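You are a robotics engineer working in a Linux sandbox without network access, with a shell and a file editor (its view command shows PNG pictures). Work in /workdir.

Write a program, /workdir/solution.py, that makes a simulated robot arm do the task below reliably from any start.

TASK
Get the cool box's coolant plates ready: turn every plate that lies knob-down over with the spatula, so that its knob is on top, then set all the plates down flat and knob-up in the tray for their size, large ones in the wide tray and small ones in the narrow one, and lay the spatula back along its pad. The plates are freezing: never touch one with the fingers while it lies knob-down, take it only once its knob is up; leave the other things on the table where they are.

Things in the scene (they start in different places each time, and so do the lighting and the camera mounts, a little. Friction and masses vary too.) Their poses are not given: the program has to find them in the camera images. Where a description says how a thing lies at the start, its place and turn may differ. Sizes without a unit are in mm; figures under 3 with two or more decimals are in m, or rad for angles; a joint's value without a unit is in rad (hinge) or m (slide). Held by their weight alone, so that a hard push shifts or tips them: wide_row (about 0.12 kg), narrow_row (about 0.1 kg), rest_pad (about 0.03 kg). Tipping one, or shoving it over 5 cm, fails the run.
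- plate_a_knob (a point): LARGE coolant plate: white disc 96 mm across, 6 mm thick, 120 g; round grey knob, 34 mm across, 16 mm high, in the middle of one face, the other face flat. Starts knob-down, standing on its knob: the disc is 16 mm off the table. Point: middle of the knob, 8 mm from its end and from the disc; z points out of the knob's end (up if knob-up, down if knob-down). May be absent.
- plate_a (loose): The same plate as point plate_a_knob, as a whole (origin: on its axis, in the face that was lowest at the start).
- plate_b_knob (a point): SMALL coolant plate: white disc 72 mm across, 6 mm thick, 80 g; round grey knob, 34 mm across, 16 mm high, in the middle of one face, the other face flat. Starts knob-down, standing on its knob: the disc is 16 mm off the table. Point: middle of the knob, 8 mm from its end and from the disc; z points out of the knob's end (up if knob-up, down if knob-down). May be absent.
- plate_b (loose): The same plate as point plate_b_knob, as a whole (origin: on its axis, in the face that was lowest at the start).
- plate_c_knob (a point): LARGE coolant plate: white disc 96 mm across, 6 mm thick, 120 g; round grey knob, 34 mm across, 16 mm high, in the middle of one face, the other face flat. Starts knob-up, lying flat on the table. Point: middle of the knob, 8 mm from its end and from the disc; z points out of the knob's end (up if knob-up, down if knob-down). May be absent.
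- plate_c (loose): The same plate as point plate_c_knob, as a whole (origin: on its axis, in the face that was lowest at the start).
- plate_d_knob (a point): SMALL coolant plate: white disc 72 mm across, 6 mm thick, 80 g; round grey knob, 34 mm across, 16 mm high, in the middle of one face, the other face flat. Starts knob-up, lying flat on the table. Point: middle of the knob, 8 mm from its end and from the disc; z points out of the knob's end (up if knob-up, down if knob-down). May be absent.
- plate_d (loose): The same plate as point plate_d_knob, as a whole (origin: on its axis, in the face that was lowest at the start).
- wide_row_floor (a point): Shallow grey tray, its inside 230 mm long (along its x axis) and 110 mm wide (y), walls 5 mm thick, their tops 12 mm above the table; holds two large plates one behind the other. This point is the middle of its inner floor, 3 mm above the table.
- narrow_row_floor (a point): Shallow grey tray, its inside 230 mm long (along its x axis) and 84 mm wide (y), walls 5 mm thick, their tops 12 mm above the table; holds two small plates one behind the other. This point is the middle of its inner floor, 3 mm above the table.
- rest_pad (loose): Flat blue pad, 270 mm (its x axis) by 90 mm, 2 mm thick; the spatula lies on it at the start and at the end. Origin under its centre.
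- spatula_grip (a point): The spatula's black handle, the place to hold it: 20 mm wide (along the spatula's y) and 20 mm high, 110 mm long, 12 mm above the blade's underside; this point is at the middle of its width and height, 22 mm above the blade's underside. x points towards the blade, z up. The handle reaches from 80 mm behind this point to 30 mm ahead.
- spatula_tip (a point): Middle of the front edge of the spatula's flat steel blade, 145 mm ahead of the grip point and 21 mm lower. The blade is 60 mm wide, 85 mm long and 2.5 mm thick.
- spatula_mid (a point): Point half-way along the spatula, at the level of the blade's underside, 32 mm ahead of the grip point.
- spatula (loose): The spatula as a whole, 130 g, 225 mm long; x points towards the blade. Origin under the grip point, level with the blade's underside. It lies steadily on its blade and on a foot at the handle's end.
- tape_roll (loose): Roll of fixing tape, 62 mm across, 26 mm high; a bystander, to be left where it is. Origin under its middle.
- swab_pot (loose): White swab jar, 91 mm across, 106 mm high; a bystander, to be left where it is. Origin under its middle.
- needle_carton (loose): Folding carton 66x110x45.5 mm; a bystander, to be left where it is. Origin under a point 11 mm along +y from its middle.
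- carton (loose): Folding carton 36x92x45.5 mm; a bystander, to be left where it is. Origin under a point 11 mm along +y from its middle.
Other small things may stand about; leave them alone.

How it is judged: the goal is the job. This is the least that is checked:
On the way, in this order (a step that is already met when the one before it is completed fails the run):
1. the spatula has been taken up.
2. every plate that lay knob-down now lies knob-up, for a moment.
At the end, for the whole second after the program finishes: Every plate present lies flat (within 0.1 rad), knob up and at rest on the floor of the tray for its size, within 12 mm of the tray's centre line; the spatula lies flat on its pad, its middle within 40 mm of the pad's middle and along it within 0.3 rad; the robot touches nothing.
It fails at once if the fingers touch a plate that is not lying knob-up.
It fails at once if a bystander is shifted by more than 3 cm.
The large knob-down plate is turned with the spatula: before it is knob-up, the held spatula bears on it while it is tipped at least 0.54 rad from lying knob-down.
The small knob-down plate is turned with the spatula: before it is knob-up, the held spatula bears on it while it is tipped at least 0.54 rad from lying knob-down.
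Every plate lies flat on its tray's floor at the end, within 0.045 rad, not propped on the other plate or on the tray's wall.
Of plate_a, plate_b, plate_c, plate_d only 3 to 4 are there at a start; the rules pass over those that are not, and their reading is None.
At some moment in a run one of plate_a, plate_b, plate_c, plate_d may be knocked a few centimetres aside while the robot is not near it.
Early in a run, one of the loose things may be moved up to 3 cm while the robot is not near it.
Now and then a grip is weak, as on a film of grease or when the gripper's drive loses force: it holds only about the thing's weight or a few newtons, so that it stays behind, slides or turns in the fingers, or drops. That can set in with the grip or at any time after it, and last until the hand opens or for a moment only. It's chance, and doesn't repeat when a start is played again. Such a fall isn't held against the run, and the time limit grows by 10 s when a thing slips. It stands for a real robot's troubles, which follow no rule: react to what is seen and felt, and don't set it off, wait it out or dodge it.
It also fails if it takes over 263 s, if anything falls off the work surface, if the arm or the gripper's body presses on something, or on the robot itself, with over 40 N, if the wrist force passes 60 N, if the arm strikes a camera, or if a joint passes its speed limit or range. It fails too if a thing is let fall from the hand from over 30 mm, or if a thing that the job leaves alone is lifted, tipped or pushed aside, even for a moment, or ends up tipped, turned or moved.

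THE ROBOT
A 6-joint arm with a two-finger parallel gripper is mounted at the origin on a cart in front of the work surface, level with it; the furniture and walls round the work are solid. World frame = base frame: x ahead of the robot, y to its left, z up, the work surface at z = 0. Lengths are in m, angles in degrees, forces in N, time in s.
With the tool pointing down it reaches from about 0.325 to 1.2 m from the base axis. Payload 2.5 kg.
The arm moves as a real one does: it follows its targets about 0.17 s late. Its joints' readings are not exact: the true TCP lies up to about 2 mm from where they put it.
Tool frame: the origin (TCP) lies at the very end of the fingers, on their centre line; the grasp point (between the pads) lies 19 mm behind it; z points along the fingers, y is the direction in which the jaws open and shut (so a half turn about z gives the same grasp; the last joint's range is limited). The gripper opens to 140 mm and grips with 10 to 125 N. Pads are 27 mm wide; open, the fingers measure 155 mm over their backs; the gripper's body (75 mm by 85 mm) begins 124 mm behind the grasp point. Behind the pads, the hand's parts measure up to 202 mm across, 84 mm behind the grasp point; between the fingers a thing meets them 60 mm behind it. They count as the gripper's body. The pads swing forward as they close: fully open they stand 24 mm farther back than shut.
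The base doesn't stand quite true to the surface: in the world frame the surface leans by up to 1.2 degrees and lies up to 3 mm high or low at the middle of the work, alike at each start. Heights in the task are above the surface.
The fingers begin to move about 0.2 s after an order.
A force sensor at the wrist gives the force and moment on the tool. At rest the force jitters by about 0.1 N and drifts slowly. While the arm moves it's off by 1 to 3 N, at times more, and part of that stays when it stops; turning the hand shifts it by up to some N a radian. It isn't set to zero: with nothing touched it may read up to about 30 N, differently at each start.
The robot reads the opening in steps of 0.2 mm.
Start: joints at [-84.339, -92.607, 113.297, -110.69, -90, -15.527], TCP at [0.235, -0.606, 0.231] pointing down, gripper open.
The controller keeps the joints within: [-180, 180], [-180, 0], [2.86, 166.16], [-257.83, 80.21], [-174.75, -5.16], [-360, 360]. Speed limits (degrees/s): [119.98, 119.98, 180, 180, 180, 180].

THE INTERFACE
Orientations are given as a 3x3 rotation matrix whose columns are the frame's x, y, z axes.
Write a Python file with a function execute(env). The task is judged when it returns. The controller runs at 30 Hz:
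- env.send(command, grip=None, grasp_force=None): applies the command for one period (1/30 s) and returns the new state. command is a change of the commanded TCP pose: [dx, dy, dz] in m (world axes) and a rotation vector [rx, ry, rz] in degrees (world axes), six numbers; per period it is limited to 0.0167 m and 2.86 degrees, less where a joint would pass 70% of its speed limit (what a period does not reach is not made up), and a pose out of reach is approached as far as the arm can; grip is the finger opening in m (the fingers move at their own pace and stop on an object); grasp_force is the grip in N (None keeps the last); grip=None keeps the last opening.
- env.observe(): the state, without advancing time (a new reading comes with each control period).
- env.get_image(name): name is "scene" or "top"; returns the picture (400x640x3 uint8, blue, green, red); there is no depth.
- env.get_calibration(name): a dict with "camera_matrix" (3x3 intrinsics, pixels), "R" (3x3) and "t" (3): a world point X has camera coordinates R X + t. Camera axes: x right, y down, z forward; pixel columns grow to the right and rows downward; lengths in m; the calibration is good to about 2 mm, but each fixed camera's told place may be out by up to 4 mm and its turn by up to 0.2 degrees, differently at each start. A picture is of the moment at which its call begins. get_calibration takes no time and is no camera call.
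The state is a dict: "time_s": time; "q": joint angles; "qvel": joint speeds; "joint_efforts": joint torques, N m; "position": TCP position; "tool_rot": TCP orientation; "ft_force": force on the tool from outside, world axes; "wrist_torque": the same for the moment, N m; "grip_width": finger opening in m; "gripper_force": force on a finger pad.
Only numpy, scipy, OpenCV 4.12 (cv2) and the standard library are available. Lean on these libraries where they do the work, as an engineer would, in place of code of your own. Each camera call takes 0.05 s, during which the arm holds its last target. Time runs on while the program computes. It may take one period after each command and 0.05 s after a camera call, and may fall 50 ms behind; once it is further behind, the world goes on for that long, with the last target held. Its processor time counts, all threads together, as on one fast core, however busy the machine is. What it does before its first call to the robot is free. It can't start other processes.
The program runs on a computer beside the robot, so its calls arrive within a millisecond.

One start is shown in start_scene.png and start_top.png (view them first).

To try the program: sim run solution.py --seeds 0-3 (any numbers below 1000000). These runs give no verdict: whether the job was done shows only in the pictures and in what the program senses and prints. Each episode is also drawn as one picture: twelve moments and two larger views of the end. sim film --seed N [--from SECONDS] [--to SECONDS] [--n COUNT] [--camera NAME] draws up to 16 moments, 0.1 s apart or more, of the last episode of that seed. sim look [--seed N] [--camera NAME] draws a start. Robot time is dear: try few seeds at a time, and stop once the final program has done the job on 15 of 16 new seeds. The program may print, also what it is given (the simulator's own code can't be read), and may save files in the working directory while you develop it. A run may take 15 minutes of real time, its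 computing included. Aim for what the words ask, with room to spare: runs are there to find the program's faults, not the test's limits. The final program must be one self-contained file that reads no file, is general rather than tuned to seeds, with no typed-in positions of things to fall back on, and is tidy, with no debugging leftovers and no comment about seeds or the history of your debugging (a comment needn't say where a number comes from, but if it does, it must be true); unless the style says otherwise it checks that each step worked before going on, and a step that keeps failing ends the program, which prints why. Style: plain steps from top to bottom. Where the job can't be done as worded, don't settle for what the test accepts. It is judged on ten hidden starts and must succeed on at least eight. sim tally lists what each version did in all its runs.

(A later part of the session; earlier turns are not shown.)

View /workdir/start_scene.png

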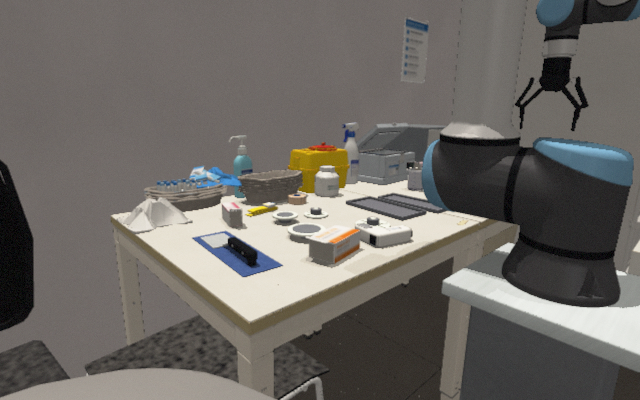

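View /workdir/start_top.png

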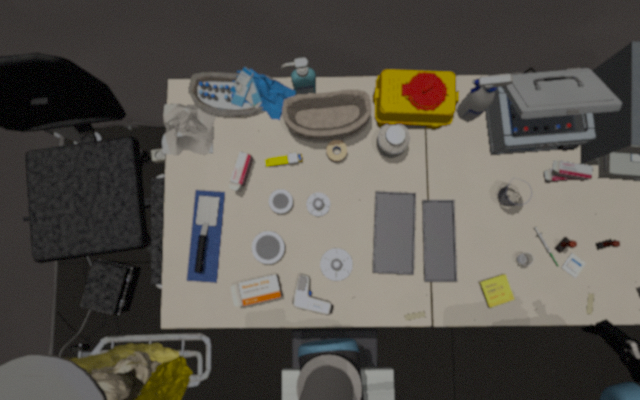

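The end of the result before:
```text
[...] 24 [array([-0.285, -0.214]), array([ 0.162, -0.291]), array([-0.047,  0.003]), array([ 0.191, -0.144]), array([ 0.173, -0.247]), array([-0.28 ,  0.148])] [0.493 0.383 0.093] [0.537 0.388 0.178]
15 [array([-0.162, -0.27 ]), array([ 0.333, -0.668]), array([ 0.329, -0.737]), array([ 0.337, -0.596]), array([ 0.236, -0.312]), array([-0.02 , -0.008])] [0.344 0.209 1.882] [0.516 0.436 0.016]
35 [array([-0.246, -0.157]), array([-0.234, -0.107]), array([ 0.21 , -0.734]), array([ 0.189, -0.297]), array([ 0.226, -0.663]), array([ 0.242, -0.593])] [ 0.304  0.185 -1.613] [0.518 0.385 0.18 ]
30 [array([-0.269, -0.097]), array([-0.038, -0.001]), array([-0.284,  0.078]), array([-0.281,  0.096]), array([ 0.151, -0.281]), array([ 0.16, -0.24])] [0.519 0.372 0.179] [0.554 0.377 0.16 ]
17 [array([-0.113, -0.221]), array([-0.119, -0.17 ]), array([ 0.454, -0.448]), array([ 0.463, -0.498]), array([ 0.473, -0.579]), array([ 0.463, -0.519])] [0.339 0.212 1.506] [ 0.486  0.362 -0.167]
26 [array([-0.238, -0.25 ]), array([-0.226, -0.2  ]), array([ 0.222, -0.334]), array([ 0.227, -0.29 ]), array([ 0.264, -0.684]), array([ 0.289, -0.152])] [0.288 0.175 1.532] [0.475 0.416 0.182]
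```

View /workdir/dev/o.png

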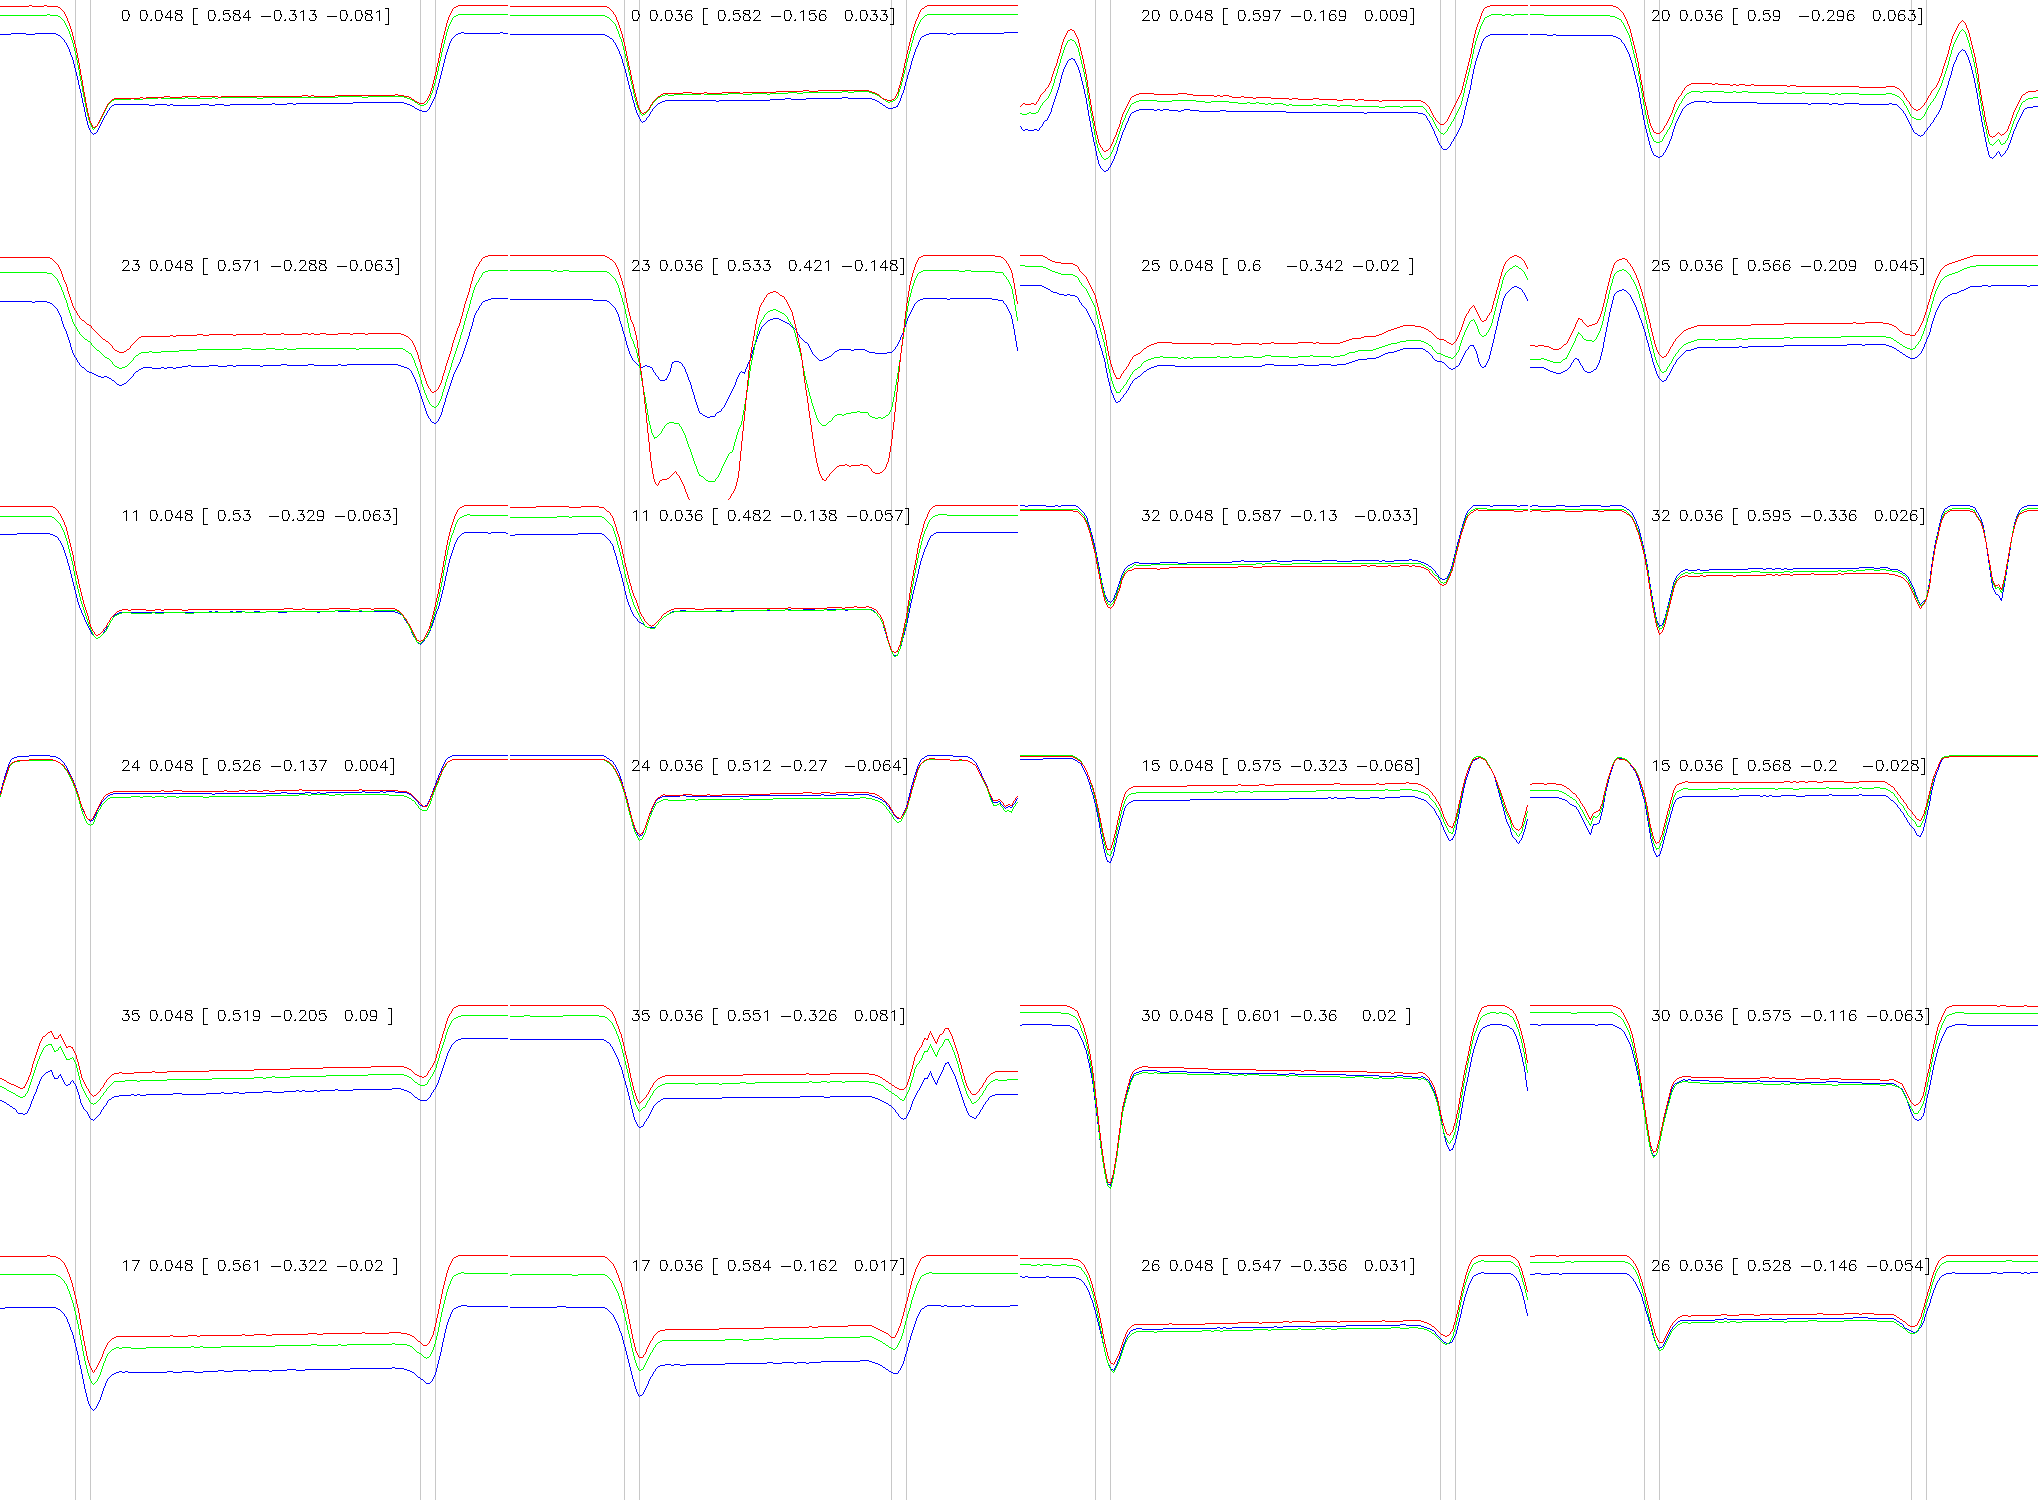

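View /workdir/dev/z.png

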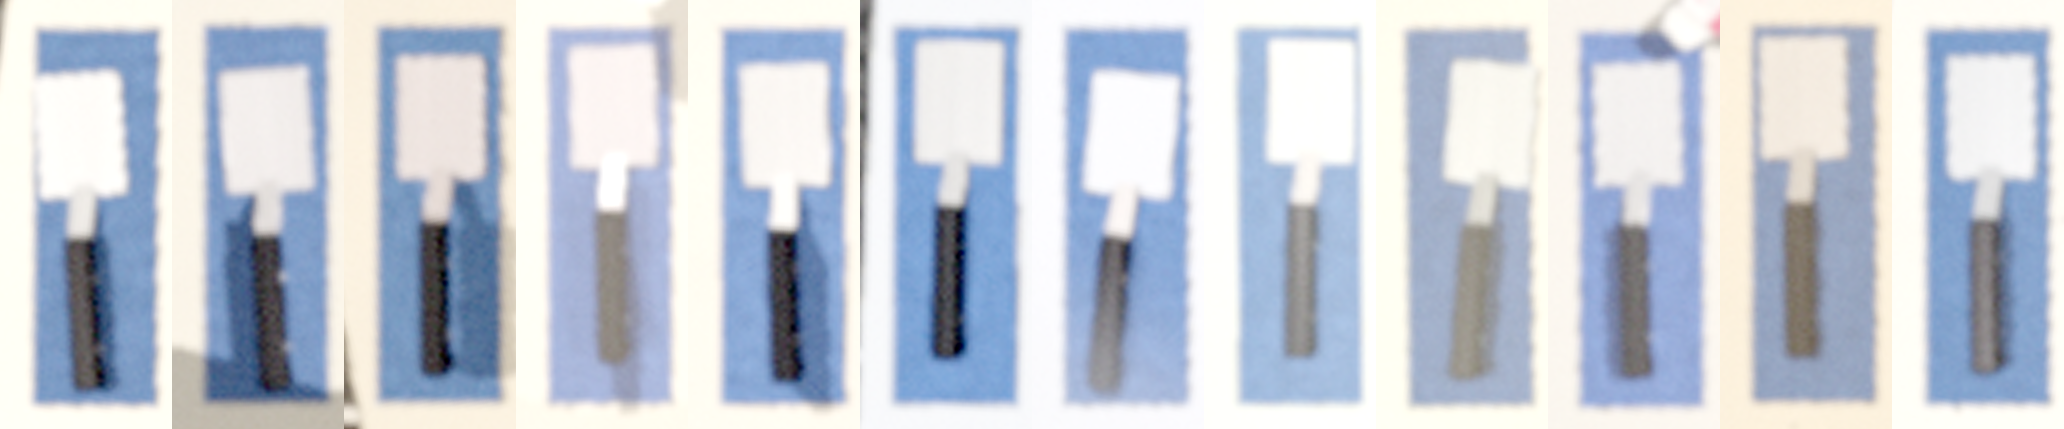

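```bash
cd /workdir; python3 - <<'E'
s=open('dev/b_vision.py').read()
s=s.replace('''GREY, BLUE, BLUENESS = np.full(3, 1 / 3), np.array([1.0, 0, 0]), np.array([1.0, 0, -1])''','''# Weights of a view's four channels: blue, green, red and the brightest of these.
GREY, BRIGHTEST, BLUENESS = np.array([[1 / 3, 1 / 3, 1 / 3, 0], [0, 0, 0, 1], [1, 0, -1, 0]])''')
s=s.replace('''                  width + 2 * TRAY_WALL, 0, TRAY_TOP) for size, width in TRAY_WIDTH.items()}
''','''                  width + 2 * TRAY_WALL, 0, TRAY_TOP) for size, width in TRAY_WIDTH.items()}
TRAY_INSIDE = {size: box(-TRAY_LENGTH / 2, TRAY_LENGTH / 2, width, TRAY_TOP, TRAY_FLOOR)
               for size, width in TRAY_WIDTH.items()}
''')
s=s.replace('''# An outline: points, outward normals, and the heights between which its side runs.
Outline = namedtuple("Outline", "points normals low high")''','''# Points, outward normals, and the height of the edge seen on the camera's side and away from it.
Outline = namedtuple("Outline", "points normals near_z far_z")''')
s=s.replace('outline.low','outline.near_z').replace('outline.high','outline.far_z').replace('low, high','near_z, far_z')
s=s.replace("np.log(picture + 8)","np.log(np.dstack([picture, picture.max(axis=2)]) + 8)").replace("frames=4","frames=5")
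s=s[:s.index('def find_tray')]+'''def find_tray(view, size):
    """A tray's wall is darker than the table outside it and than the floor inside it."""
    def score(pose):
        return (view.match(TRAY[size], pose, GREY, 0.3)
                - view.match(TRAY_INSIDE[size], pose, GREY, 0.1)) / 2

    guesses = view.search(TRAY[size], GREY, 0.1, np.radians(np.arange(-24, 25, 2)), count=4)
    inside = TRAY_INSIDE[size]
    guesses += view.search(inside, -GREY, 0.05, np.radians(np.arange(-24, 25, 2)), count=2)
    return best_fit(f"tray for {SIZE_NAME[size]} plates", score, guesses, 0.35)


def find_spatula(view):
    """The pose of the grip point: a black bar with a blade ahead of it."""
    def score(pose):
        return 0.7 * view.match(HANDLE, pose, BRIGHTEST, 0.3) + 0.3 * view.match_any(BLADE, pose, 0.4)

    guesses = view.search(HANDLE, BRIGHTEST, 0.2, np.radians(np.arange(-90, 90, 5)), count=12)
    guesses += [np.append(placed([TAIL_X + 0.030, 0], pose), pose[2] + np.pi) for pose in guesses]
    pose = best_fit("spatula", score, sorted(guesses, key=score)[-6:], 0.55)
    return np.append(pose[:2], (pose[2] + np.pi) % (2 * np.pi) - np.pi)


def knob_up_plates(view):
    """A knob shows as a grey ring round a spot that is as white as the disc."""
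    def score(pose):
        return (view.match(KNOB, pose, GREY, 0.08) - view.match(KNOB_SPOT, pose, GREY, 0.08)) / 2

    def rim(size):
        return sum(view.match_any(circle(size + d, 0, DISC), pose, 0.06) for d in (-0.003, 0, 0.003))

    for guess in view.search(KNOB_SPOT, -GREY, 0.02, count=25):
        if score(guess) < 0.3:
            continue
        value, pose = refine(score, guess, turn=False)
        spot, disc = view.colours(pose[:2] + np.array([0 * KNOB.points, 1.5 * KNOB.points]), PLATE_H)
        DBG.append(("up", pose[:2], value, np.ptp(np.median(disc - spot, axis=0)), rim(LARGE), rim(SMALL)))
        if value > 0.75 and np.ptp(np.median(disc - spot, axis=0)) < 0.1:
            yield Plate(pose[:2], max(SIZE_NAME, key=rim), True)


def knob_down_plates(view):
    """The flat face shows a plain grey patch, equally darker than its white border all round."""
    for size, radius in GREY_FACE_R.items():
        face = circle(radius, PLATE_H, PLATE_H)
        for guess in view.search(face, GREY, 0.02, count=4):
            _, pose = refine(lambda p: view.match(face, p, GREY, 0.2), guess, turn=False)
            low, middle = np.percentile(view.steps(face, pose) @ GREY, [12, 50])
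            inside = view.match_any(KNOB_SPOT, pose, 0.2)
            DBG.append(("dn%d" % (size * 1000), pose[:2], low / abs(middle), middle, inside))
            if middle > 0.04 and low > 0.7 * middle and inside < 0.45:
                yield Plate(pose[:2], size, False)


def find_plates(view):
    plates = []
    for plate in (*knob_up_plates(view), *knob_down_plates(view)):
        if all(distance(plate.xy, other.xy) > SMALL for other in plates):
            plates.append(plate)
    return plates


DBG = []
'''
open('dev/b_vision.py','w').write(s)
s=open('dev/t.py').read()
s=s.replace('o.high','o.far_z').replace('np.exp(v.image)','np.exp(v.image[...,:3])').replace('BLUE,.4),v.match_any(BLADE,sp,.3)','BRIGHTEST,.3),v.match_any(BLADE,sp,.4)').replace("round(float(v.match(TRAY[k],tr[k],GREY,.2)),2)","round(float(v.match(TRAY[k],tr[k],GREY,.3)-v.match(TRAY_INSIDE[k],tr[k],GREY,.1))/2,2)").replace("[(p.size,p.knob_up) for p in pl]","''.join('slSL'[2*p.knob_up+(p.size>.04)] for p in pl),local(sp[:2],pad)").replace("(.38 if d[0]=='up' else .5)","(.5 if d[0]=='up' else .4)").replace("print(s,np.diff(t),","print(s,")
open('dev/t.py','w').write(s)
E
OMP_NUM_THREADS=1 python3 dev/t.py
```

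View /workdir/dev/o.png

```text
0 pad 0.58 sp 0.86 0.82 tr [0.4, 0.38] LSl [-0.044  0.003]
     up[0.61 0.07][1.   0.   2.59 0.66]; up[0.49 0.01][1.   0.   0.4  2.62]; up[0.53 0.53][0.51 0.01 1.96 2.17]; up[0.72 0.53][0.51 0.03 1.81 1.77]; up[0.84 0.46][0.53 0.01 1.88 1.78]; up[0.52 0.43][0.58 0.64 1.81 2.15]; up[0.4  0.52][0.71 0.03 1.54 1.73]; up[0.42 0.53][0.53 0.03 1.79 2.05]; up[0.67 0.53][0.7  0.01 2.04 1.92]; dn48[0.61 0.18][0.95 0.2  0.06]
1 pad 0.66 sp 0.93 0.83 tr [0.6, 0.72] SLls [-0.026 -0.003]
     up[ 0.56 -0.04][1.   0.   0.4  2.41]; up[0.66 0.05][1.   0.01 2.42 0.85]; up[0.52 0.53][0.56 0.01 1.86 2.09]; up[0.71 0.53][0.58 0.04 1.76 1.79]; up[0.5  0.54][0.53 0.03 1.99 2.1 ]; up[0.41 0.54][0.56 0.08 1.91 2.01]; up[0.45 0.54][0.5  0.01 1.92 2.02]; up[ 0.57 -0.29][0.52 0.11 1.08 1.28]; up[0.7  0.37][0.56 0.04 0.72 0.95]; up[0.65 0.57][0.62 0.09 2.52 2.59]; up[0.67 0.53][0.74 0.02 1.9  1.91]; up[0.4  0.52][0.68 0.04 2.05 1.94]; up[0.87 0.49][0.54 0.01 1.99 1.89]; dn48[0.52 0.16][0.94 0.28 0.09]; dn36[0.64 0.17][0.95 0.26 0.08]
2 pad 0.66 sp 0.87 0.85 tr [0.48, 0.4] SLs [-0.029 -0.002]
     up[ 0.45 -0.05][1.   0.   0.41 2.6 ]; up[0.62 0.04][1.   0.   2.62 0.58]; up[0.84 0.46][0.61 0.05 2.18 2.1 ]; up[0.5  0.53][0.54 0.02 1.91 2.15]; up[0.54 0.37][0.57 0.72 2.17 2.13]; up[0.72 0.53][0.52 0.1  1.81 1.7 ]; up[0.42 0.53][0.55 0.02 1.78 1.87]; up[0.4  0.52][0.74 0.08 1.46 1.67]; up[0.46 0.54][0.54 0.01 1.98 2.2 ]; up[0.67 0.53][0.7  0.04 1.84 1.8 ]; up[0.28 0.11][0.56 0.05 1.65 1.67]; dn36[0.6  0.15][0.92 0.23 0.06]
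3 pad 0.61 sp 0.94 0.92 tr [0.54, 0.65] SLls [-0.03   0.002]
     up[ 0.58 -0.02][0.99 0.   0.41 2.75]; up[0.46 0.02][0.98 0.   2.75 0.64]; up[0.52 0.53][0.57 0.   1.9  2.13]; up[0.84 0.46][0.53 0.01 1.93 1.83]; up[0.5  0.53][0.56 0.03 1.97 2.16]; up[0.71 0.52][0.59 0.04 1.83 1.73]; up[0.42 0.53][0.57 0.07 1.81 2.03]; up[0.67 0.52][0.69 0.01 1.92 1.91]; up[0.46 0.53][0.53 0.02 2.01 2.09]; up[0.4  0.51][0.64 0.06 1.58 1.68]; up[ 0.85 -0.04][0.51 0.01 1.32 1.84]; dn48[0.6  0.14][0.96 0.22 0.05]; dn36[0.45 0.19][0.95 0.23 0.06]
4 pad 0.51 sp 0.95 0.64 tr [0.59, 0.47] SLls [-0.024  0.005]
     up[0.43 0.  ][0.98 0.   0.38 2.13]; up[0.58 0.05][0.98 0.   1.96 0.49]; up[0.52 0.53][0.55 0.02 1.83 2.07]; up[0.5  0.53][0.55 0.01 1.94 2.11]; up[0.71 0.52][0.59 0.04 1.75 1.75]; up[0.45 0.53][0.55 0.01 1.93 2.13]; up[0.61 0.54][0.53 0.02 2.1  2.51]; up[0.42 0.53][0.52 0.04 1.85 2.03]; up[0.87 0.42][0.51 0.04 1.85 1.74]; up[0.4  0.52][0.74 0.02 1.53 1.69]; up[0.83 0.  ][0.55 0.03 1.42 2.07]; up[ 0.87 -0.09][0.53 0.01 1.84 1.98]; up[0.83 0.06][0.52 0.04 1.4  2.05]; dn48[0.53 0.23][0.95 0.1  0.06]; dn36[0.64 0.17][0.89 0.12 0.05]
5 pad 0.57 sp 0.91 0.89 tr [0.5, 0.71] LSls [-0.022  0.006]
     up[ 0.58 -0.03][0.97 0.   2.31 0.57]; up[0.52 0.53][0.5  0.02 2.   2.19]; up[0.71 0.52][0.59 0.03 1.76 1.75]; up[0.44 0.06][0.95 0.   0.36 2.17]; up[0.49 0.53][0.58 0.01 1.99 2.21]; up[0.59 0.38][0.57 0.68 1.8  2.01]; up[0.45 0.54][0.56 0.02 2.05 2.34]; up[0.87 0.42][0.57 0.07 1.88 1.74]; up[0.84 0.46][0.52 0.2  1.96 1.98]; up[ 0.25 -0.04][0.56 0.14 2.16 1.88]; up[0.39 0.52][0.72 0.03 1.62 1.69]; up[0.84 0.  ][0.52 0.03 1.54 1.77]; up[0.41 0.53][0.52 0.07 1.85 2.07]; up[0.85 0.1 ][0.53 0.04 1.25 1.64]; dn48[0.63 0.21][0.96 0.2  0.06]; dn36[0.51 0.17][0.95 0.18 0.06]
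6 pad 0.61 sp 0.89 0.86 tr [0.58, 0.47] LSls [-0.021  0.004]
     up[ 0.63 -0.04][0.96 0.01 1.7  0.57]; up[0.52 0.  ][0.95 0.   0.42 1.61]; up[0.71 0.52][0.61 0.05 1.79 1.73]; up[0.45 0.53][0.53 0.01 1.93 1.97]; up[0.41 0.53][0.56 0.05 1.95 2.03]; up[0.84 0.03][0.54 0.03 1.86 1.77]; up[0.84 0.06][0.5  0.04 1.75 1.76]; up[ 0.85 -0.04][0.52 0.03 1.71 2.01]; up[0.84 0.  ][0.51 0.04 1.78 1.85]; up[0.85 0.1 ][0.53 0.04 1.49 2.06]; dn48[0.5  0.13][0.92 0.12 0.08]; dn36[0.63 0.18][0.93 0.11 0.06]
7 pad 0.66 sp 0.97 0.79 tr [0.45, 0.68] SLls [-0.034 -0.002]
     up[0.44 0.05][1.   0.   0.43 2.47]; up[0.58 0.05][1.   0.01 2.56 0.7 ]; up[0.53 0.53][0.59 0.04 2.37 2.31]; up[0.72 0.52][0.56 0.05 1.82 1.91]; up[0.84 0.46][0.55 0.09 2.18 2.07]; up[0.5  0.45][0.54 0.71 1.88 2.21]; up[0.87 0.43][0.52 0.01 1.93 1.89]; up[0.4  0.52][0.66 0.04 2.21 2.46]; up[0.42 0.53][0.53 0.13 2.62 2.44]; up[0.87 0.13][0.51 0.01 1.57 1.68]; up[0.85 0.11][0.51 0.02 1.51 1.98]; up[0.84 0.05][0.51 0.01 1.66 2.31]; up[0.67 0.53][0.67 0.02 2.   2.05]; dn48[0.68 0.18][0.95 0.2  0.06]; dn36[0.48 0.16][0.94 0.19 0.07]
8 pad 0.60 sp 0.93 0.91 tr [0.56, 0.5] LSls [-0.04   0.004]
     up[0.66 0.01][0.95 0.   2.57 0.65]; up[0.52 0.53][0.51 0.01 1.97 2.27]; up[0.71 0.52][0.53 0.03 1.77 1.76]; up[0.49 0.53][0.57 0.02 1.98 2.17]; up[0.84 0.46][0.53 0.23 1.95 1.94]; up[0.39 0.52][0.8  0.03 1.65 1.8 ]; up[0.41 0.53][0.54 0.09 1.88 2.09]; up[0.45 0.54][0.54 0.01 2.08 2.36]; up[0.67 0.53][0.72 0.01 1.86 1.98]; up[0.85 0.11][0.54 0.01 1.32 1.75]; up[0.83 0.03][0.53 0.04 1.35 1.68]; up[ 0.85 -0.04][0.55 0.04 1.68 1.89]; dn48[0.58 0.15][0.96 0.18 0.07]; dn48[ 0.77 -0.04][0.41 0.06 0.76]; dn36[0.46 0.11][0.95 0.16 0.05]
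9 pad 0.59 sp 0.94 0.91 tr [0.58, 0.69] Lls [-0.024  0.006]
     up[0.51 0.04][0.96 0.   2.42 0.52]; up[0.53 0.53][0.52 0.01 1.98 2.26]; up[0.72 0.52][0.6  0.05 1.79 1.79]; up[0.88 0.43][0.51 0.03 1.98 1.92]; up[0.85 0.46][0.52 0.12 2.16 2.15]; up[0.5  0.53][0.53 0.01 1.97 2.12]; up[0.46 0.53][0.59 0.01 1.97 2.03]; up[0.42 0.53][0.57 0.08 1.84 2.09]; up[0.84 0.01][0.51 0.01 1.85 1.99]; up[ 0.85 -0.04][0.52 0.03 2.01 1.96]; up[ 0.87 -0.06][0.51 0.02 1.91 1.96]; up[0.67 0.53][0.69 0.02 1.85 1.96]; dn48[0.53 0.22][0.93 0.2  0.07]; dn36[0.66 0.19][0.94 0.18 0.06]
10 pad 0.59 sp 0.85 0.79 tr [0.63, 0.58] LSls [-0.026  0.005]
     up[ 0.61 -0.06][0.99 0.   2.59 0.52]; up[0.45 0.03][0.99 0.01 0.34 2.5 ]; up[0.72 0.52][0.52 0.07 1.62 1.53]; up[0.5  0.53][0.5  0.01 1.9  2.11]; up[0.4  0.52][0.69 0.05 1.43 1.59]; up[0.58 0.36][0.5  0.02 1.21 1.34]; dn48[0.52 0.18][0.96 0.25 0.06]; dn48[ 0.65 -0.49][0.44 0.18 0.61]; dn36[0.68 0.11][0.93 0.24 0.07]
11 pad 0.68 sp 0.89 0.88 tr [0.43, 0.43] SSls [-0.039 -0.006]
     up[0.52 0.05][1.   0.   0.57 2.66]; up[0.51 0.53][0.58 0.03 1.81 2.15]; up[0.71 0.52][0.58 0.08 1.78 1.77]; up[0.49 0.4 ][0.6  0.68 2.17 2.22]; up[0.49 0.53][0.51 0.01 1.92 2.12]; up[0.83 0.46][0.55 0.01 2.31 2.19]; up[0.66 0.52][0.77 0.01 1.9  1.93]; up[0.25 0.12][0.5  0.02 1.77 1.84]; up[0.45 0.53][0.54 0.02 1.92 2.12]; up[0.41 0.53][0.57 0.07 1.77 1.94]; dn48[0.42 0.11][0.96 0.25 0.07]; dn36[0.64 0.19][0.95 0.26 0.07]
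12 pad 0.68 sp 0.93 0.90 tr [0.4, 0.66] SLs [-0.038 -0.002]
     up[0.68 0.06][1.   0.01 0.34 2.39]; up[0.52 0.04][0.99 0.   2.3  0.42]; up[0.72 0.53][0.59 0.04 1.84 1.8 ]; up[0.52 0.53][0.51 0.   1.93 2.14]; up[0.84 0.46][0.53 0.08 2.09 2.08]; up[0.5  0.53][0.54 0.01 1.97 2.16]; up[0.88 0.43][0.54 0.   1.87 1.88]; up[0.45 0.53][0.53 0.03 1.96 2.1 ]; up[0.4  0.52][0.72 0.01 1.58 1.63]; up[0.67 0.53][0.67 0.02 1.89 1.88]; up[0.42 0.53][0.59 0.04 1.84 2.08]; up[0.84 0.03][0.56 0.03 1.43 1.84]; up[0.84 0.06][0.53 0.04 1.44 1.91]; up[ 0.71 -0.06][0.72 0.15 0.46 2.34]; dn48[ 0.64 -0.49][0.6  0.23 0.64]; dn36[0.47 0.16][0.95 0.15 0.05]
13 pad 0.60 sp 0.87 0.86 tr [0.49, 0.63] Sls [-0.034  0.004]
     up[0.7  0.02][1.   0.   0.38 2.65]; up[0.5  0.53][0.55 0.   1.76 1.91]; up[0.72 0.52][0.56 0.07 1.57 1.55]; up[0.25 0.38][0.52 0.16 1.67 1.94]; up[0.84 0.46][0.51 0.01 1.93 1.81]; up[0.4  0.52][0.64 0.04 1.37 1.54]; up[0.42 0.53][0.53 0.03 1.72 1.77]; up[0.84 0.03][0.5  0.02 1.66 1.56]; up[0.67 0.52][0.62 0.02 1.84 1.77]; dn48[0.61 0.17][0.94 0.23 0.06]; dn48[ 0.65 -0.5 ][0.53 0.21 0.43]; dn36[0.5  0.25][0.95 0.23 0.06]
14 pad 0.62 sp 0.90 0.86 tr [0.57, 0.72] SLs [-0.026 -0.002]
     up[ 0.52 -0.04][1.   0.01 0.35 2.6 ]; up[0.64 0.02][1.   0.   2.56 0.56]; up[0.39 0.13][0.51 0.02 1.39 1.13]; up[0.71 0.53][0.62 0.05 1.8  1.77]; up[0.84 0.47][0.53 0.01 2.01 1.87]; up[0.49 0.53][0.53 0.01 1.84 2.  ]; up[0.45 0.54][0.59 0.   1.95 2.04]; up[0.41 0.53][0.56 0.05 1.77 1.86]; up[0.83 0.03][0.51 0.01 1.24 1.37]; up[0.63 0.57][0.54 0.03 2.53 2.71]; up[0.6  0.34][0.56 0.03 1.22 1.35]; dn36[0.56 0.2 ][0.96 0.27 0.07]
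15 pad 0.53 sp 0.83 0.82 tr [0.71, 0.67] Sls [-0.021 -0.008]
     up[ 0.67 -0.06][0.92 0.01 0.33 1.59]; up[0.53 0.43][0.53 0.55 1.7  1.79]; up[0.71 0.52][0.67 0.04 1.61 1.4 ]; up[0.41 0.53][0.5  0.03 1.96 1.65]; up[ 0.61 -0.25][0.56 0.07 0.84 1.17]; up[0.86 0.13][0.53 0.04 1.52 2.18]; up[0.85 0.11][0.53 0.03 1.4  2.04]; up[0.84 0.03][0.56 0.04 1.42 1.74]; dn48[0.5  0.23][0.94 0.16 0.05]; dn48[ 0.64 -0.48][0.51 0.1  0.33]; dn36[0.57 0.14][0.94 0.14 0.06]
16 pad 0.58 sp 0.95 0.80 tr [0.56, 0.7] SLl [-0.028  0.005]
     up[0.64 0.07][0.99 0.   0.44 2.41]; up[0.43 0.02][0.99 0.   2.28 0.61]; up[0.52 0.53][0.53 0.02 1.93 2.2 ]; up[0.56 0.4 ][0.52 0.7  1.68 2.19]; up[0.71 0.52][0.58 0.04 1.8  1.81]; up[0.87 0.42][0.52 0.05 1.93 1.86]; up[0.41 0.53][0.54 0.06 1.85 2.04]; up[0.45 0.53][0.55 0.03 2.02 2.18]; up[ 0.77 -0.2 ][0.5  0.04 1.19 1.44]; dn48[0.64 0.17][0.94 0.16 0.05]
17 pad 0.61 sp 0.87 0.88 tr [0.59, 0.48] LSl [-0.02   0.004]
     up[0.47 0.04][0.99 0.01 2.51 0.66]; up[0.64 0.  ][0.99 0.   0.45 2.54]; up[0.5  0.37][0.52 0.51 1.75 2.14]; up[0.83 0.46][0.54 0.12 2.08 2.06]; up[0.71 0.52][0.54 0.08 1.7  1.7 ]; up[ 0.88 -0.36][0.53 0.53 1.66 1.33]; up[0.83 0.03][0.51 0.04 1.78 1.81]; up[0.83 0.06][0.5  0.04 1.72 1.86]; up[0.84 0.1 ][0.53 0.02 1.44 2.09]; dn48[0.59 0.18][0.96 0.16 0.07]
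18 pad 0.65 sp 0.95 0.88 tr [0.49, 0.38] LSls [-0.038  0.001]
     up[0.43 0.03][1.   0.01 2.62 0.67]; up[ 0.56 -0.05][1.   0.   0.38 2.57]; up[0.52 0.53][0.58 0.02 1.95 2.18]; up[0.84 0.47][0.58 0.01 1.97 1.9 ]; up[0.71 0.53][0.59 0.06 1.78 1.78]; up[0.5  0.38][0.54 0.69 2.13 2.25]; up[0.45 0.54][0.6  0.01 1.97 2.09]; up[0.41 0.53][0.57 0.03 1.87 1.94]; up[ 0.86 -0.06][0.56 0.01 1.32 1.64]; up[0.87 0.43][0.5  0.01 1.81 1.78]; dn48[0.5  0.19][0.96 0.26 0.08]; dn36[0.68 0.19][0.92 0.25 0.09]
19 pad 0.62 sp 0.89 0.83 tr [0.52, 0.65] SLl [-0.03   0.002]
     up[0.54 0.05][0.99 0.01 0.4  2.62]; up[ 0.67 -0.03][1.   0.01 2.68 0.57]; up[0.84 0.47][0.54 0.06 1.99 1.9 ]; up[0.72 0.53][0.58 0.01 1.69 1.61]; up[0.87 0.43][0.53 0.01 1.76 1.79]; up[ 0.85 -0.03][0.53 0.01 1.45 1.6 ]; up[ 0.62 -0.24][0.53 0.05 1.09 1.4 ]; up[0.41 0.54][0.51 0.06 2.15 1.89]; up[0.85 0.11][0.51 0.   1.24 1.63]; dn48[0.44 0.24][0.96 0.24 0.1 ]; dn48[ 0.65 -0.49][0.44 0.26 0.56]; dn36[0.81 0.46][0.45 0.08 0.17]
20 pad 0.66 sp 0.86 0.89 tr [0.59, 0.62] SLs [-0.043 -0.007]
     up[ 0.63 -0.02][0.99 0.01 0.6  2.79]; up[ 0.5  -0.04][1.   0.   2.83 0.86]; up[0.52 0.53][0.53 0.02 1.97 2.31]; up[0.4  0.51][0.62 0.07 1.83 2.12]; up[0.72 0.52][0.55 0.03 1.79 1.84]; up[0.28 0.5 ][0.51 0.   2.17 2.2 ]; up[0.5  0.53][0.51 0.03 2.03 2.25]; up[0.87 0.42][0.55 0.   1.93 1.79]; up[0.45 0.53][0.51 0.01 2.16 2.41]; up[0.42 0.53][0.57 0.04 2.01 2.28]; dn36[0.49 0.11][0.94 0.27 0.39]
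21 pad 0.56 sp 0.81 0.84 tr [0.81, 0.73] SLl [-0.04   0.006]
     up[ 0.65 -0.01][0.99 0.   0.41 2.43]; up[0.5  0.03][0.99 0.   2.39 0.55]; up[0.72 0.53][0.6  0.05 1.56 1.46]; up[0.88 0.43][0.53 0.01 1.94 1.88]; up[0.75 0.37][0.51 0.08 0.84 1.  ]; up[0.88 0.49][0.55 0.   2.05 1.94]; up[0.4  0.52][0.65 0.02 1.41 1.48]; up[0.42 0.54][0.51 0.04 1.63 1.78]; up[ 0.86 -0.06][0.51 0.01 1.22 1.56]; up[ 0.53 -0.28][0.58 0.01 1.58 1.66]; dn48[0.66 0.24][0.95 0.19 0.06]
22 pad 0.56 sp 0.92 0.91 tr [0.53, 0.64] SLls [-0.037 -0.006]
     up[0.65 0.04][0.98 0.01 0.34 2.39]; up[ 0.55 -0.02][0.98 0.01 2.28 0.5 ]; up[0.72 0.53][0.54 0.03 1.81 1.81]; up[0.56 0.39][0.55 0.65 2.04 1.78]; up[ 0.31 -0.09][0.55 0.06 1.2  1.15]; up[0.46 0.53][0.58 0.01 1.9  2.21]; up[0.62 0.54][0.5  0.03 2.11 2.61]; up[0.84 0.46][0.5  0.17 1.87 1.86]; up[0.67 0.53][0.74 0.02 1.89 1.93]; up[0.42 0.53][0.6  0.04 1.81 2.01]; up[0.83 0.03][0.56 0.02 1.48 1.64]; up[0.4  0.52][0.7  0.04 1.52 1.69]; up[ 0.86 -0.06][0.5  0.03 1.51 1.83]; dn48[0.5  0.17][0.91 0.11 0.05]; dn36[0.62 0.15][0.94 0.12 0.05]
Traceback (most recent call last):
  File "/workdir/dev/t.py", line 18, in <module>
    t=[time.time()]; pl=find_plates(v);t+=[time.time()]; pad=find_pad(v);t+=[time.time()]; sp=find_spatula(v);t+=[time.time()]; tr={k:find_tray(v,k) for k in TRAY};t+=[time.time()]
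                                                                                                                                      ~~~~~~~~~^^^^^
  File "<string>", line 188, in find_tray
  File "<string>", line 170, in best_fit
Failed: cannot find the tray for small plates (match 0.31)
```

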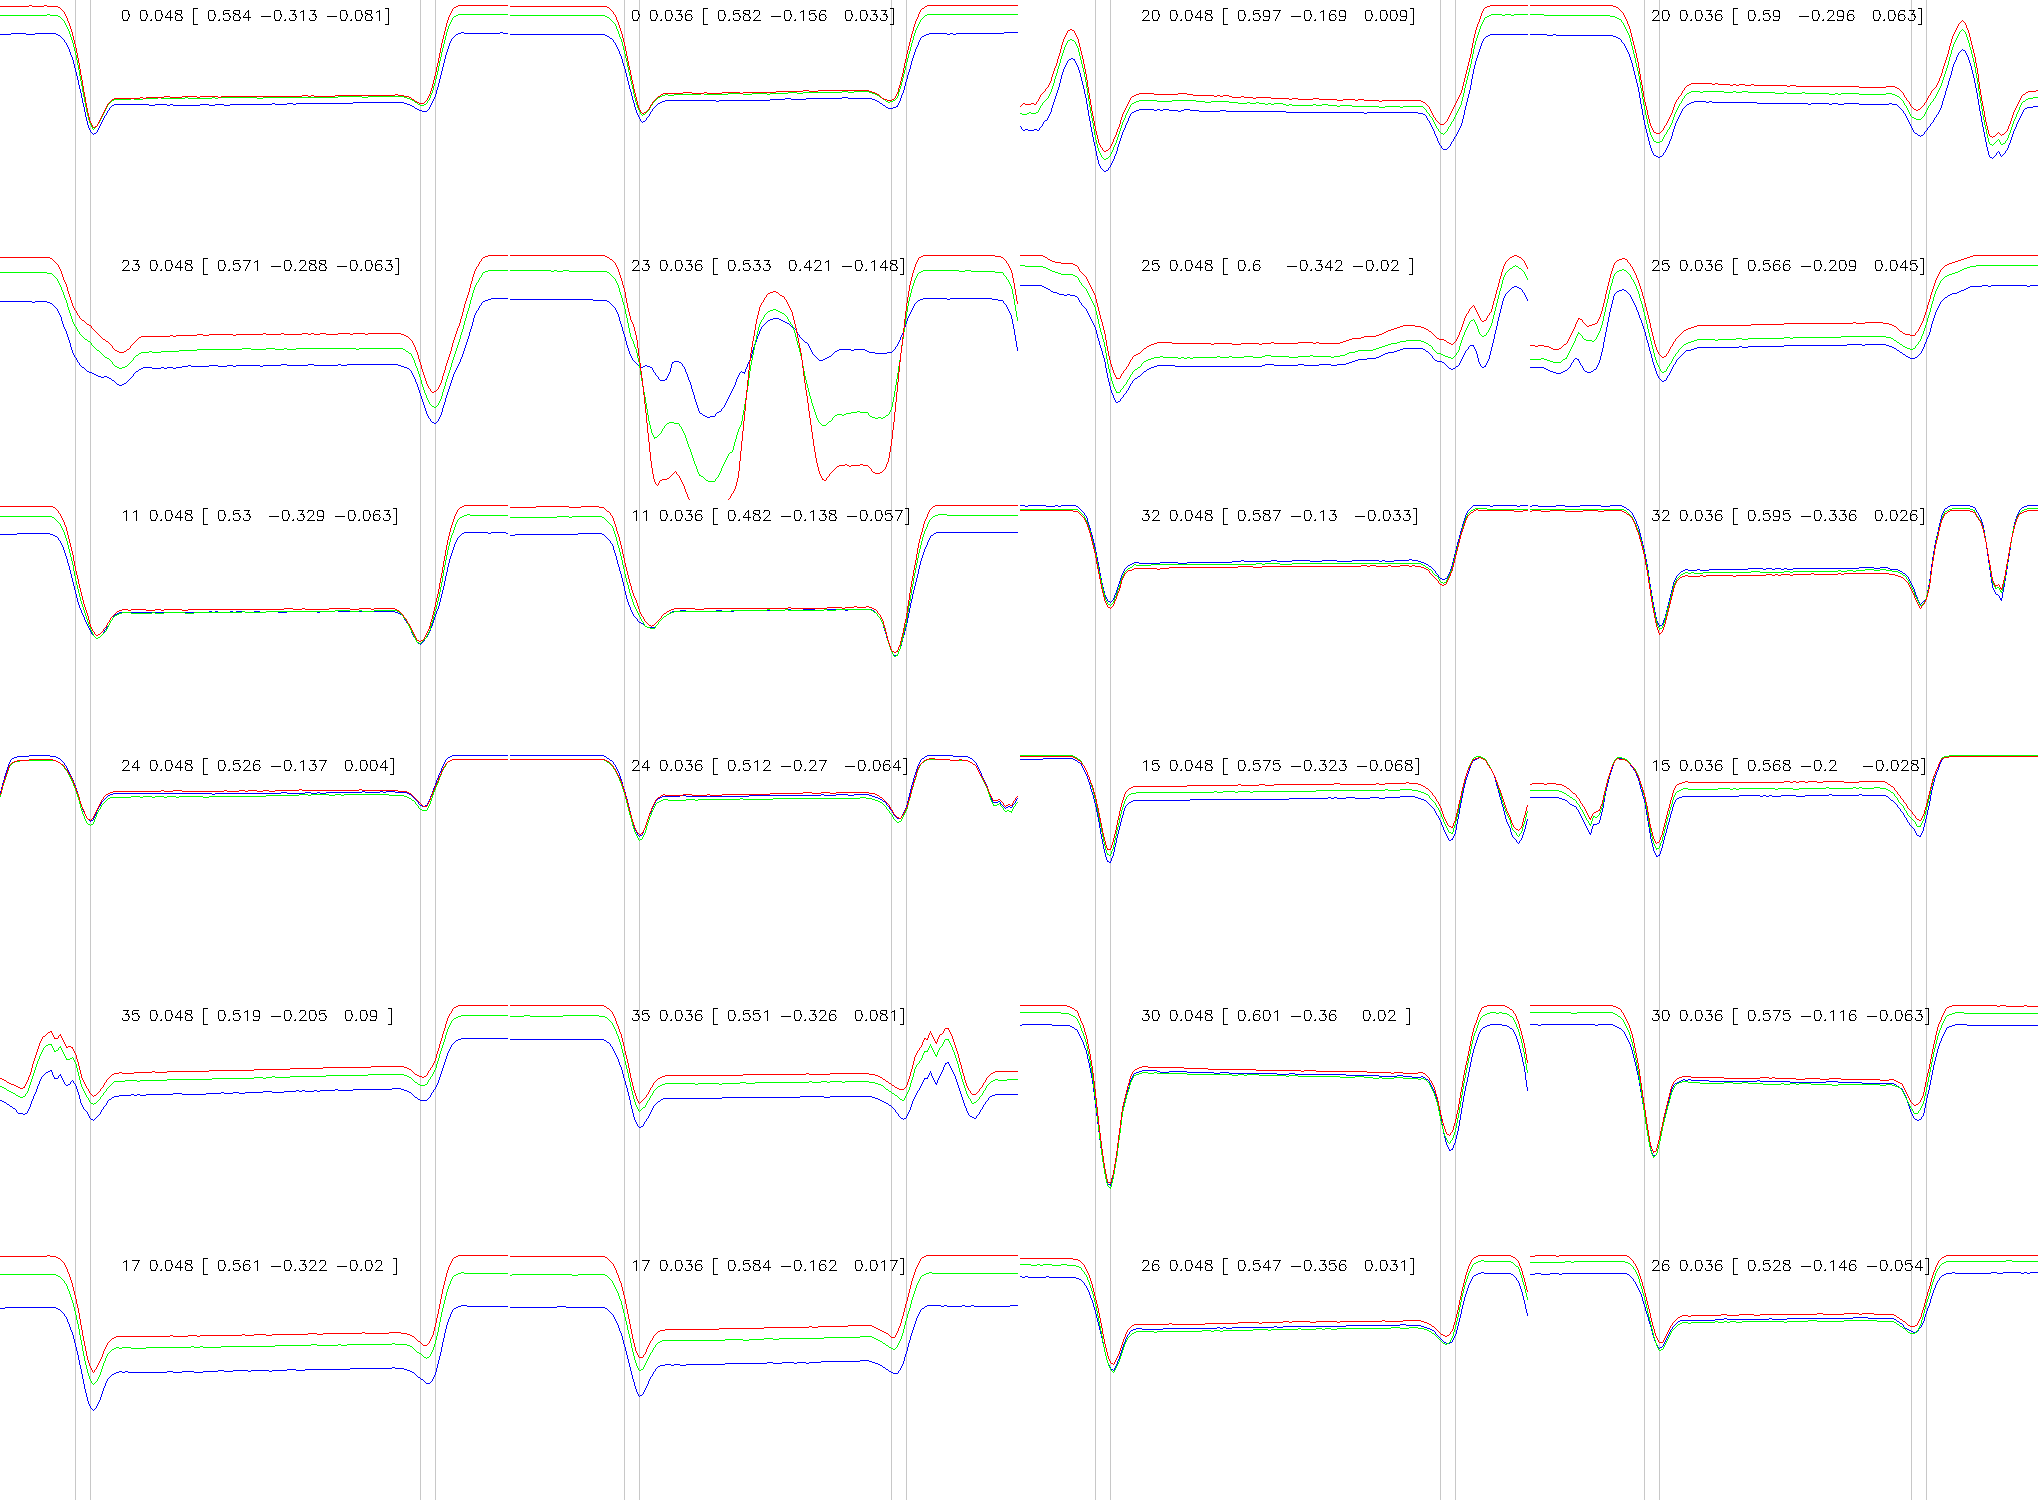

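```bash
cd /workdir; python3 - <<'E'
s=open('dev/b_vision.py').read()
s=s.replace('''TRAY_INSIDE = {size: box(-TRAY_LENGTH / 2, TRAY_LENGTH / 2, width, TRAY_TOP, TRAY_FLOOR)
               for size, width in TRAY_WIDTH.items()}''','''BLUR = 0.003    # how far the dark line of a tray's wall spreads over its floor in the picture
TRAY_INSIDE = {size: box(BLUR - TRAY_LENGTH / 2, TRAY_LENGTH / 2 - BLUR, width - 2 * BLUR,
                         TRAY_TOP, TRAY_FLOOR) for size, width in TRAY_WIDTH.items()}''')
s=s.replace('''        DBG.append(("up", pose[:2], value, np.ptp(np.median(disc - spot, axis=0)), rim(LARGE), rim(SMALL)))
        if value > 0.75 and np.ptp(np.median(disc - spot, axis=0)) < 0.1:
''','''        tint = np.ptp(np.median(disc - spot, axis=0))
        plain = view.match_any(circle(0.026, DISC, DISC), pose, 0.2) < 0.5
        DBG.append(("up", pose[:2], value, tint, view.match_any(circle(0.026, DISC, DISC), pose, 0.2), rim(LARGE), rim(SMALL)))
        if value > 0.8 and tint < 0.08 and plain:
''').replace("inside < 0.45","inside < 0.55").replace("guesses, 0.35)","guesses, 0.3)")
open('dev/b_vision.py','w').write(s)
s=open('dev/t.py').read()
s=s.replace("(.5 if d[0]=='up' else .4)","(.76 if d[0]=='up' else .6)").replace("print('    ',","s>19 and print('    ',").replace("np.round(d[1],2)","''")
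open('dev/t.py','w').write(s)
E
OMP_NUM_THREADS=1 python3 dev/t.py; python3 dev/t2.py >/dev/null
```

```text
0 pad 0.58 sp 0.86 0.82 tr [0.63, 0.63] LSl [-0.044  0.003]
1 pad 0.66 sp 0.93 0.83 tr [0.72, 0.76] SLls [-0.026 -0.003]
2 pad 0.66 sp 0.87 0.85 tr [0.69, 0.71] SLs [-0.029 -0.002]
3 pad 0.61 sp 0.94 0.92 tr [0.64, 0.68] SLls [-0.03   0.002]
4 pad 0.51 sp 0.95 0.64 tr [0.7, 0.7] SLls [-0.024  0.005]
5 pad 0.57 sp 0.91 0.89 tr [0.69, 0.76] LSls [-0.022  0.006]
6 pad 0.61 sp 0.89 0.86 tr [0.63, 0.59] LSls [-0.021  0.004]
7 pad 0.66 sp 0.97 0.79 tr [0.76, 0.77] SLls [-0.034 -0.002]
8 pad 0.60 sp 0.93 0.91 tr [0.65, 0.65] LSls [-0.04   0.004]
9 pad 0.59 sp 0.94 0.91 tr [0.66, 0.69] Lls [-0.024  0.006]
10 pad 0.59 sp 0.85 0.79 tr [0.71, 0.69] LSls [-0.026  0.005]
11 pad 0.68 sp 0.89 0.88 tr [0.74, 0.72] Sls [-0.039 -0.006]
12 pad 0.68 sp 0.93 0.90 tr [0.73, 0.76] SLs [-0.038 -0.002]
13 pad 0.60 sp 0.87 0.86 tr [0.68, 0.68] Sls [-0.034  0.004]
14 pad 0.62 sp 0.90 0.86 tr [0.72, 0.75] SLs [-0.026 -0.002]
15 pad 0.53 sp 0.83 0.82 tr [0.71, 0.71] Sls [-0.021 -0.008]
16 pad 0.58 sp 0.95 0.80 tr [0.71, 0.69] SLl [-0.028  0.005]
17 pad 0.61 sp 0.87 0.88 tr [0.63, 0.66] LSl [-0.02   0.004]
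18 pad 0.65 sp 0.95 0.88 tr [0.61, 0.65] LSls [-0.038  0.001]
19 pad 0.62 sp 0.89 0.83 tr [0.75, 0.79] SLl [-0.03   0.002]
20 pad 0.66 sp 0.86 0.89 tr [0.74, 0.68] SLs [-0.043 -0.007]
     up[0.99 0.01 0.34 0.6  2.79]; up[1.   0.   0.24 2.83 0.86]; dn36[0.94 0.27 0.39]
21 pad 0.56 sp 0.81 0.84 tr [0.81, 0.77] SLl [-0.04   0.006]
     up[0.99 0.   0.12 0.41 2.43]; up[0.99 0.   0.12 2.39 0.55]; dn48[0.95 0.19 0.06]
22 pad 0.56 sp 0.92 0.91 tr [0.7, 0.73] SLls [-0.037 -0.006]
     up[0.98 0.01 0.11 0.34 2.39]; up[0.98 0.01 0.07 2.28 0.5 ]; dn48[0.91 0.11 0.05]; dn36[0.94 0.12 0.05]
23 pad 0.69 sp 0.86 0.90 tr [0.51, 0.47] Lls [-0.033 -0.002]
     up[0.99 0.   0.31 2.7  0.92]; up[0.79 0.03 0.55 2.07 2.19]; dn48[0.96 0.32 0.11]; dn36[0.96 0.27 0.08]
24 pad 0.54 sp 0.87 0.89 tr [0.61, 0.67] SLl [-0.044  0.004]
     up[0.91 0.01 0.07 0.38 1.37]; up[0.89 0.01 0.08 1.52 0.62]; dn48[0.94 0.14 0.06]
25 pad 0.57 sp 0.73 0.51 tr [0.53, 0.5] LSs [-0.025 -0.009]
     up[0.98 0.   0.39 2.6  0.9 ]; up[0.96 0.01 0.33 0.79 2.41]; dn36[0.95 0.17 0.06]
26 pad 0.60 sp 0.84 0.90 tr [0.69, 0.65] SLls [-0.032 -0.006]
     up[0.99 0.   0.11 0.38 2.45]; up[0.99 0.   0.09 2.42 0.52]; dn48[0.96 0.22 0.06]; dn36[0.96 0.24 0.07]
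27 pad 0.69 sp 0.92 0.87 tr [0.74, 0.77] Sls [-0.029  0.003]
     up[0.99 0.01 0.09 0.39 2.54]; dn48[0.94 0.22 0.08]; dn36[0.94 0.23 0.08]
28 pad 0.65 sp 0.92 0.91 tr [0.75, 0.74] Sls [-0.044  0.007]
     up[0.99 0.   0.06 0.39 2.37]; dn48[0.96 0.23 0.07]; dn36[0.96 0.25 0.06]
29 pad 0.66 sp 0.95 0.86 tr [0.68, 0.71] LSl [-0.023  0.001]
     up[1.   0.01 0.08 2.66 0.58]; up[1.   0.01 0.12 0.36 2.66]; dn48[0.95 0.32 0.1 ]
30 pad 0.60 sp 0.82 0.86 tr [0.86, 0.79] LSls [-0.036  0.   ]
     up[1.   0.   0.27 2.73 0.63]; up[0.99 0.   0.19 0.44 2.73]; dn48[0.95 0.24 0.05]; dn36[0.96 0.26 0.07]
31 pad 0.65 sp 0.92 0.90 tr [0.8, 0.8] SLls [-0.04  -0.002]
     up[0.97 0.   0.13 0.37 2.78]; up[0.98 0.   0.12 2.78 0.64]; dn48[0.94 0.14 0.07]; dn36[0.95 0.16 0.06]
32 pad 0.65 sp 0.95 0.89 tr [0.74, 0.74] LSl [-0.022 -0.003]
     up[0.97 0.   0.1  1.26 0.62]; up[0.96 0.   0.08 0.41 1.54]; dn48[0.94 0.1  0.07]
33 pad 0.62 sp 0.91 0.88 tr [0.71, 0.8] LSls [-0.036 -0.008]
     up[0.99 0.   0.18 1.92 0.42]; up[1.   0.   0.14 0.36 1.64]; dn48[0.92 0.15 0.04]; dn36[0.95 0.16 0.05]
34 pad 0.45 sp 0.79 0.65 tr [0.7, 0.68] SLls [-0.041  0.005]
     up[0.99 0.01 0.09 0.36 2.57]; up[0.98 0.   0.11 2.65 0.6 ]; dn48[0.96 0.19 0.06]; dn36[0.95 0.18 0.06]
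35 pad 0.48 sp 0.76 0.48 tr [0.56, 0.59] Sls [-0.266  0.133]
     up[0.98 0.01 0.13 0.35 2.53]; dn48[0.94 0.17 0.05]; dn36[0.94 0.17 0.06]
Traceback (most recent call last):
  File "/workdir/dev/t2.py", line 15, in <module>
    print(s,[np.round(local(x[:2],pad),3) for x in v.search(HANDLE, BLUE, 0.4, np.radians(np.arange(-90, 90, 5)), count=6)],find_spatula(v),pad)
                                                                    ^^^^
NameError: name 'BLUE' is not defined. Did you mean: 'BLUR'?
```

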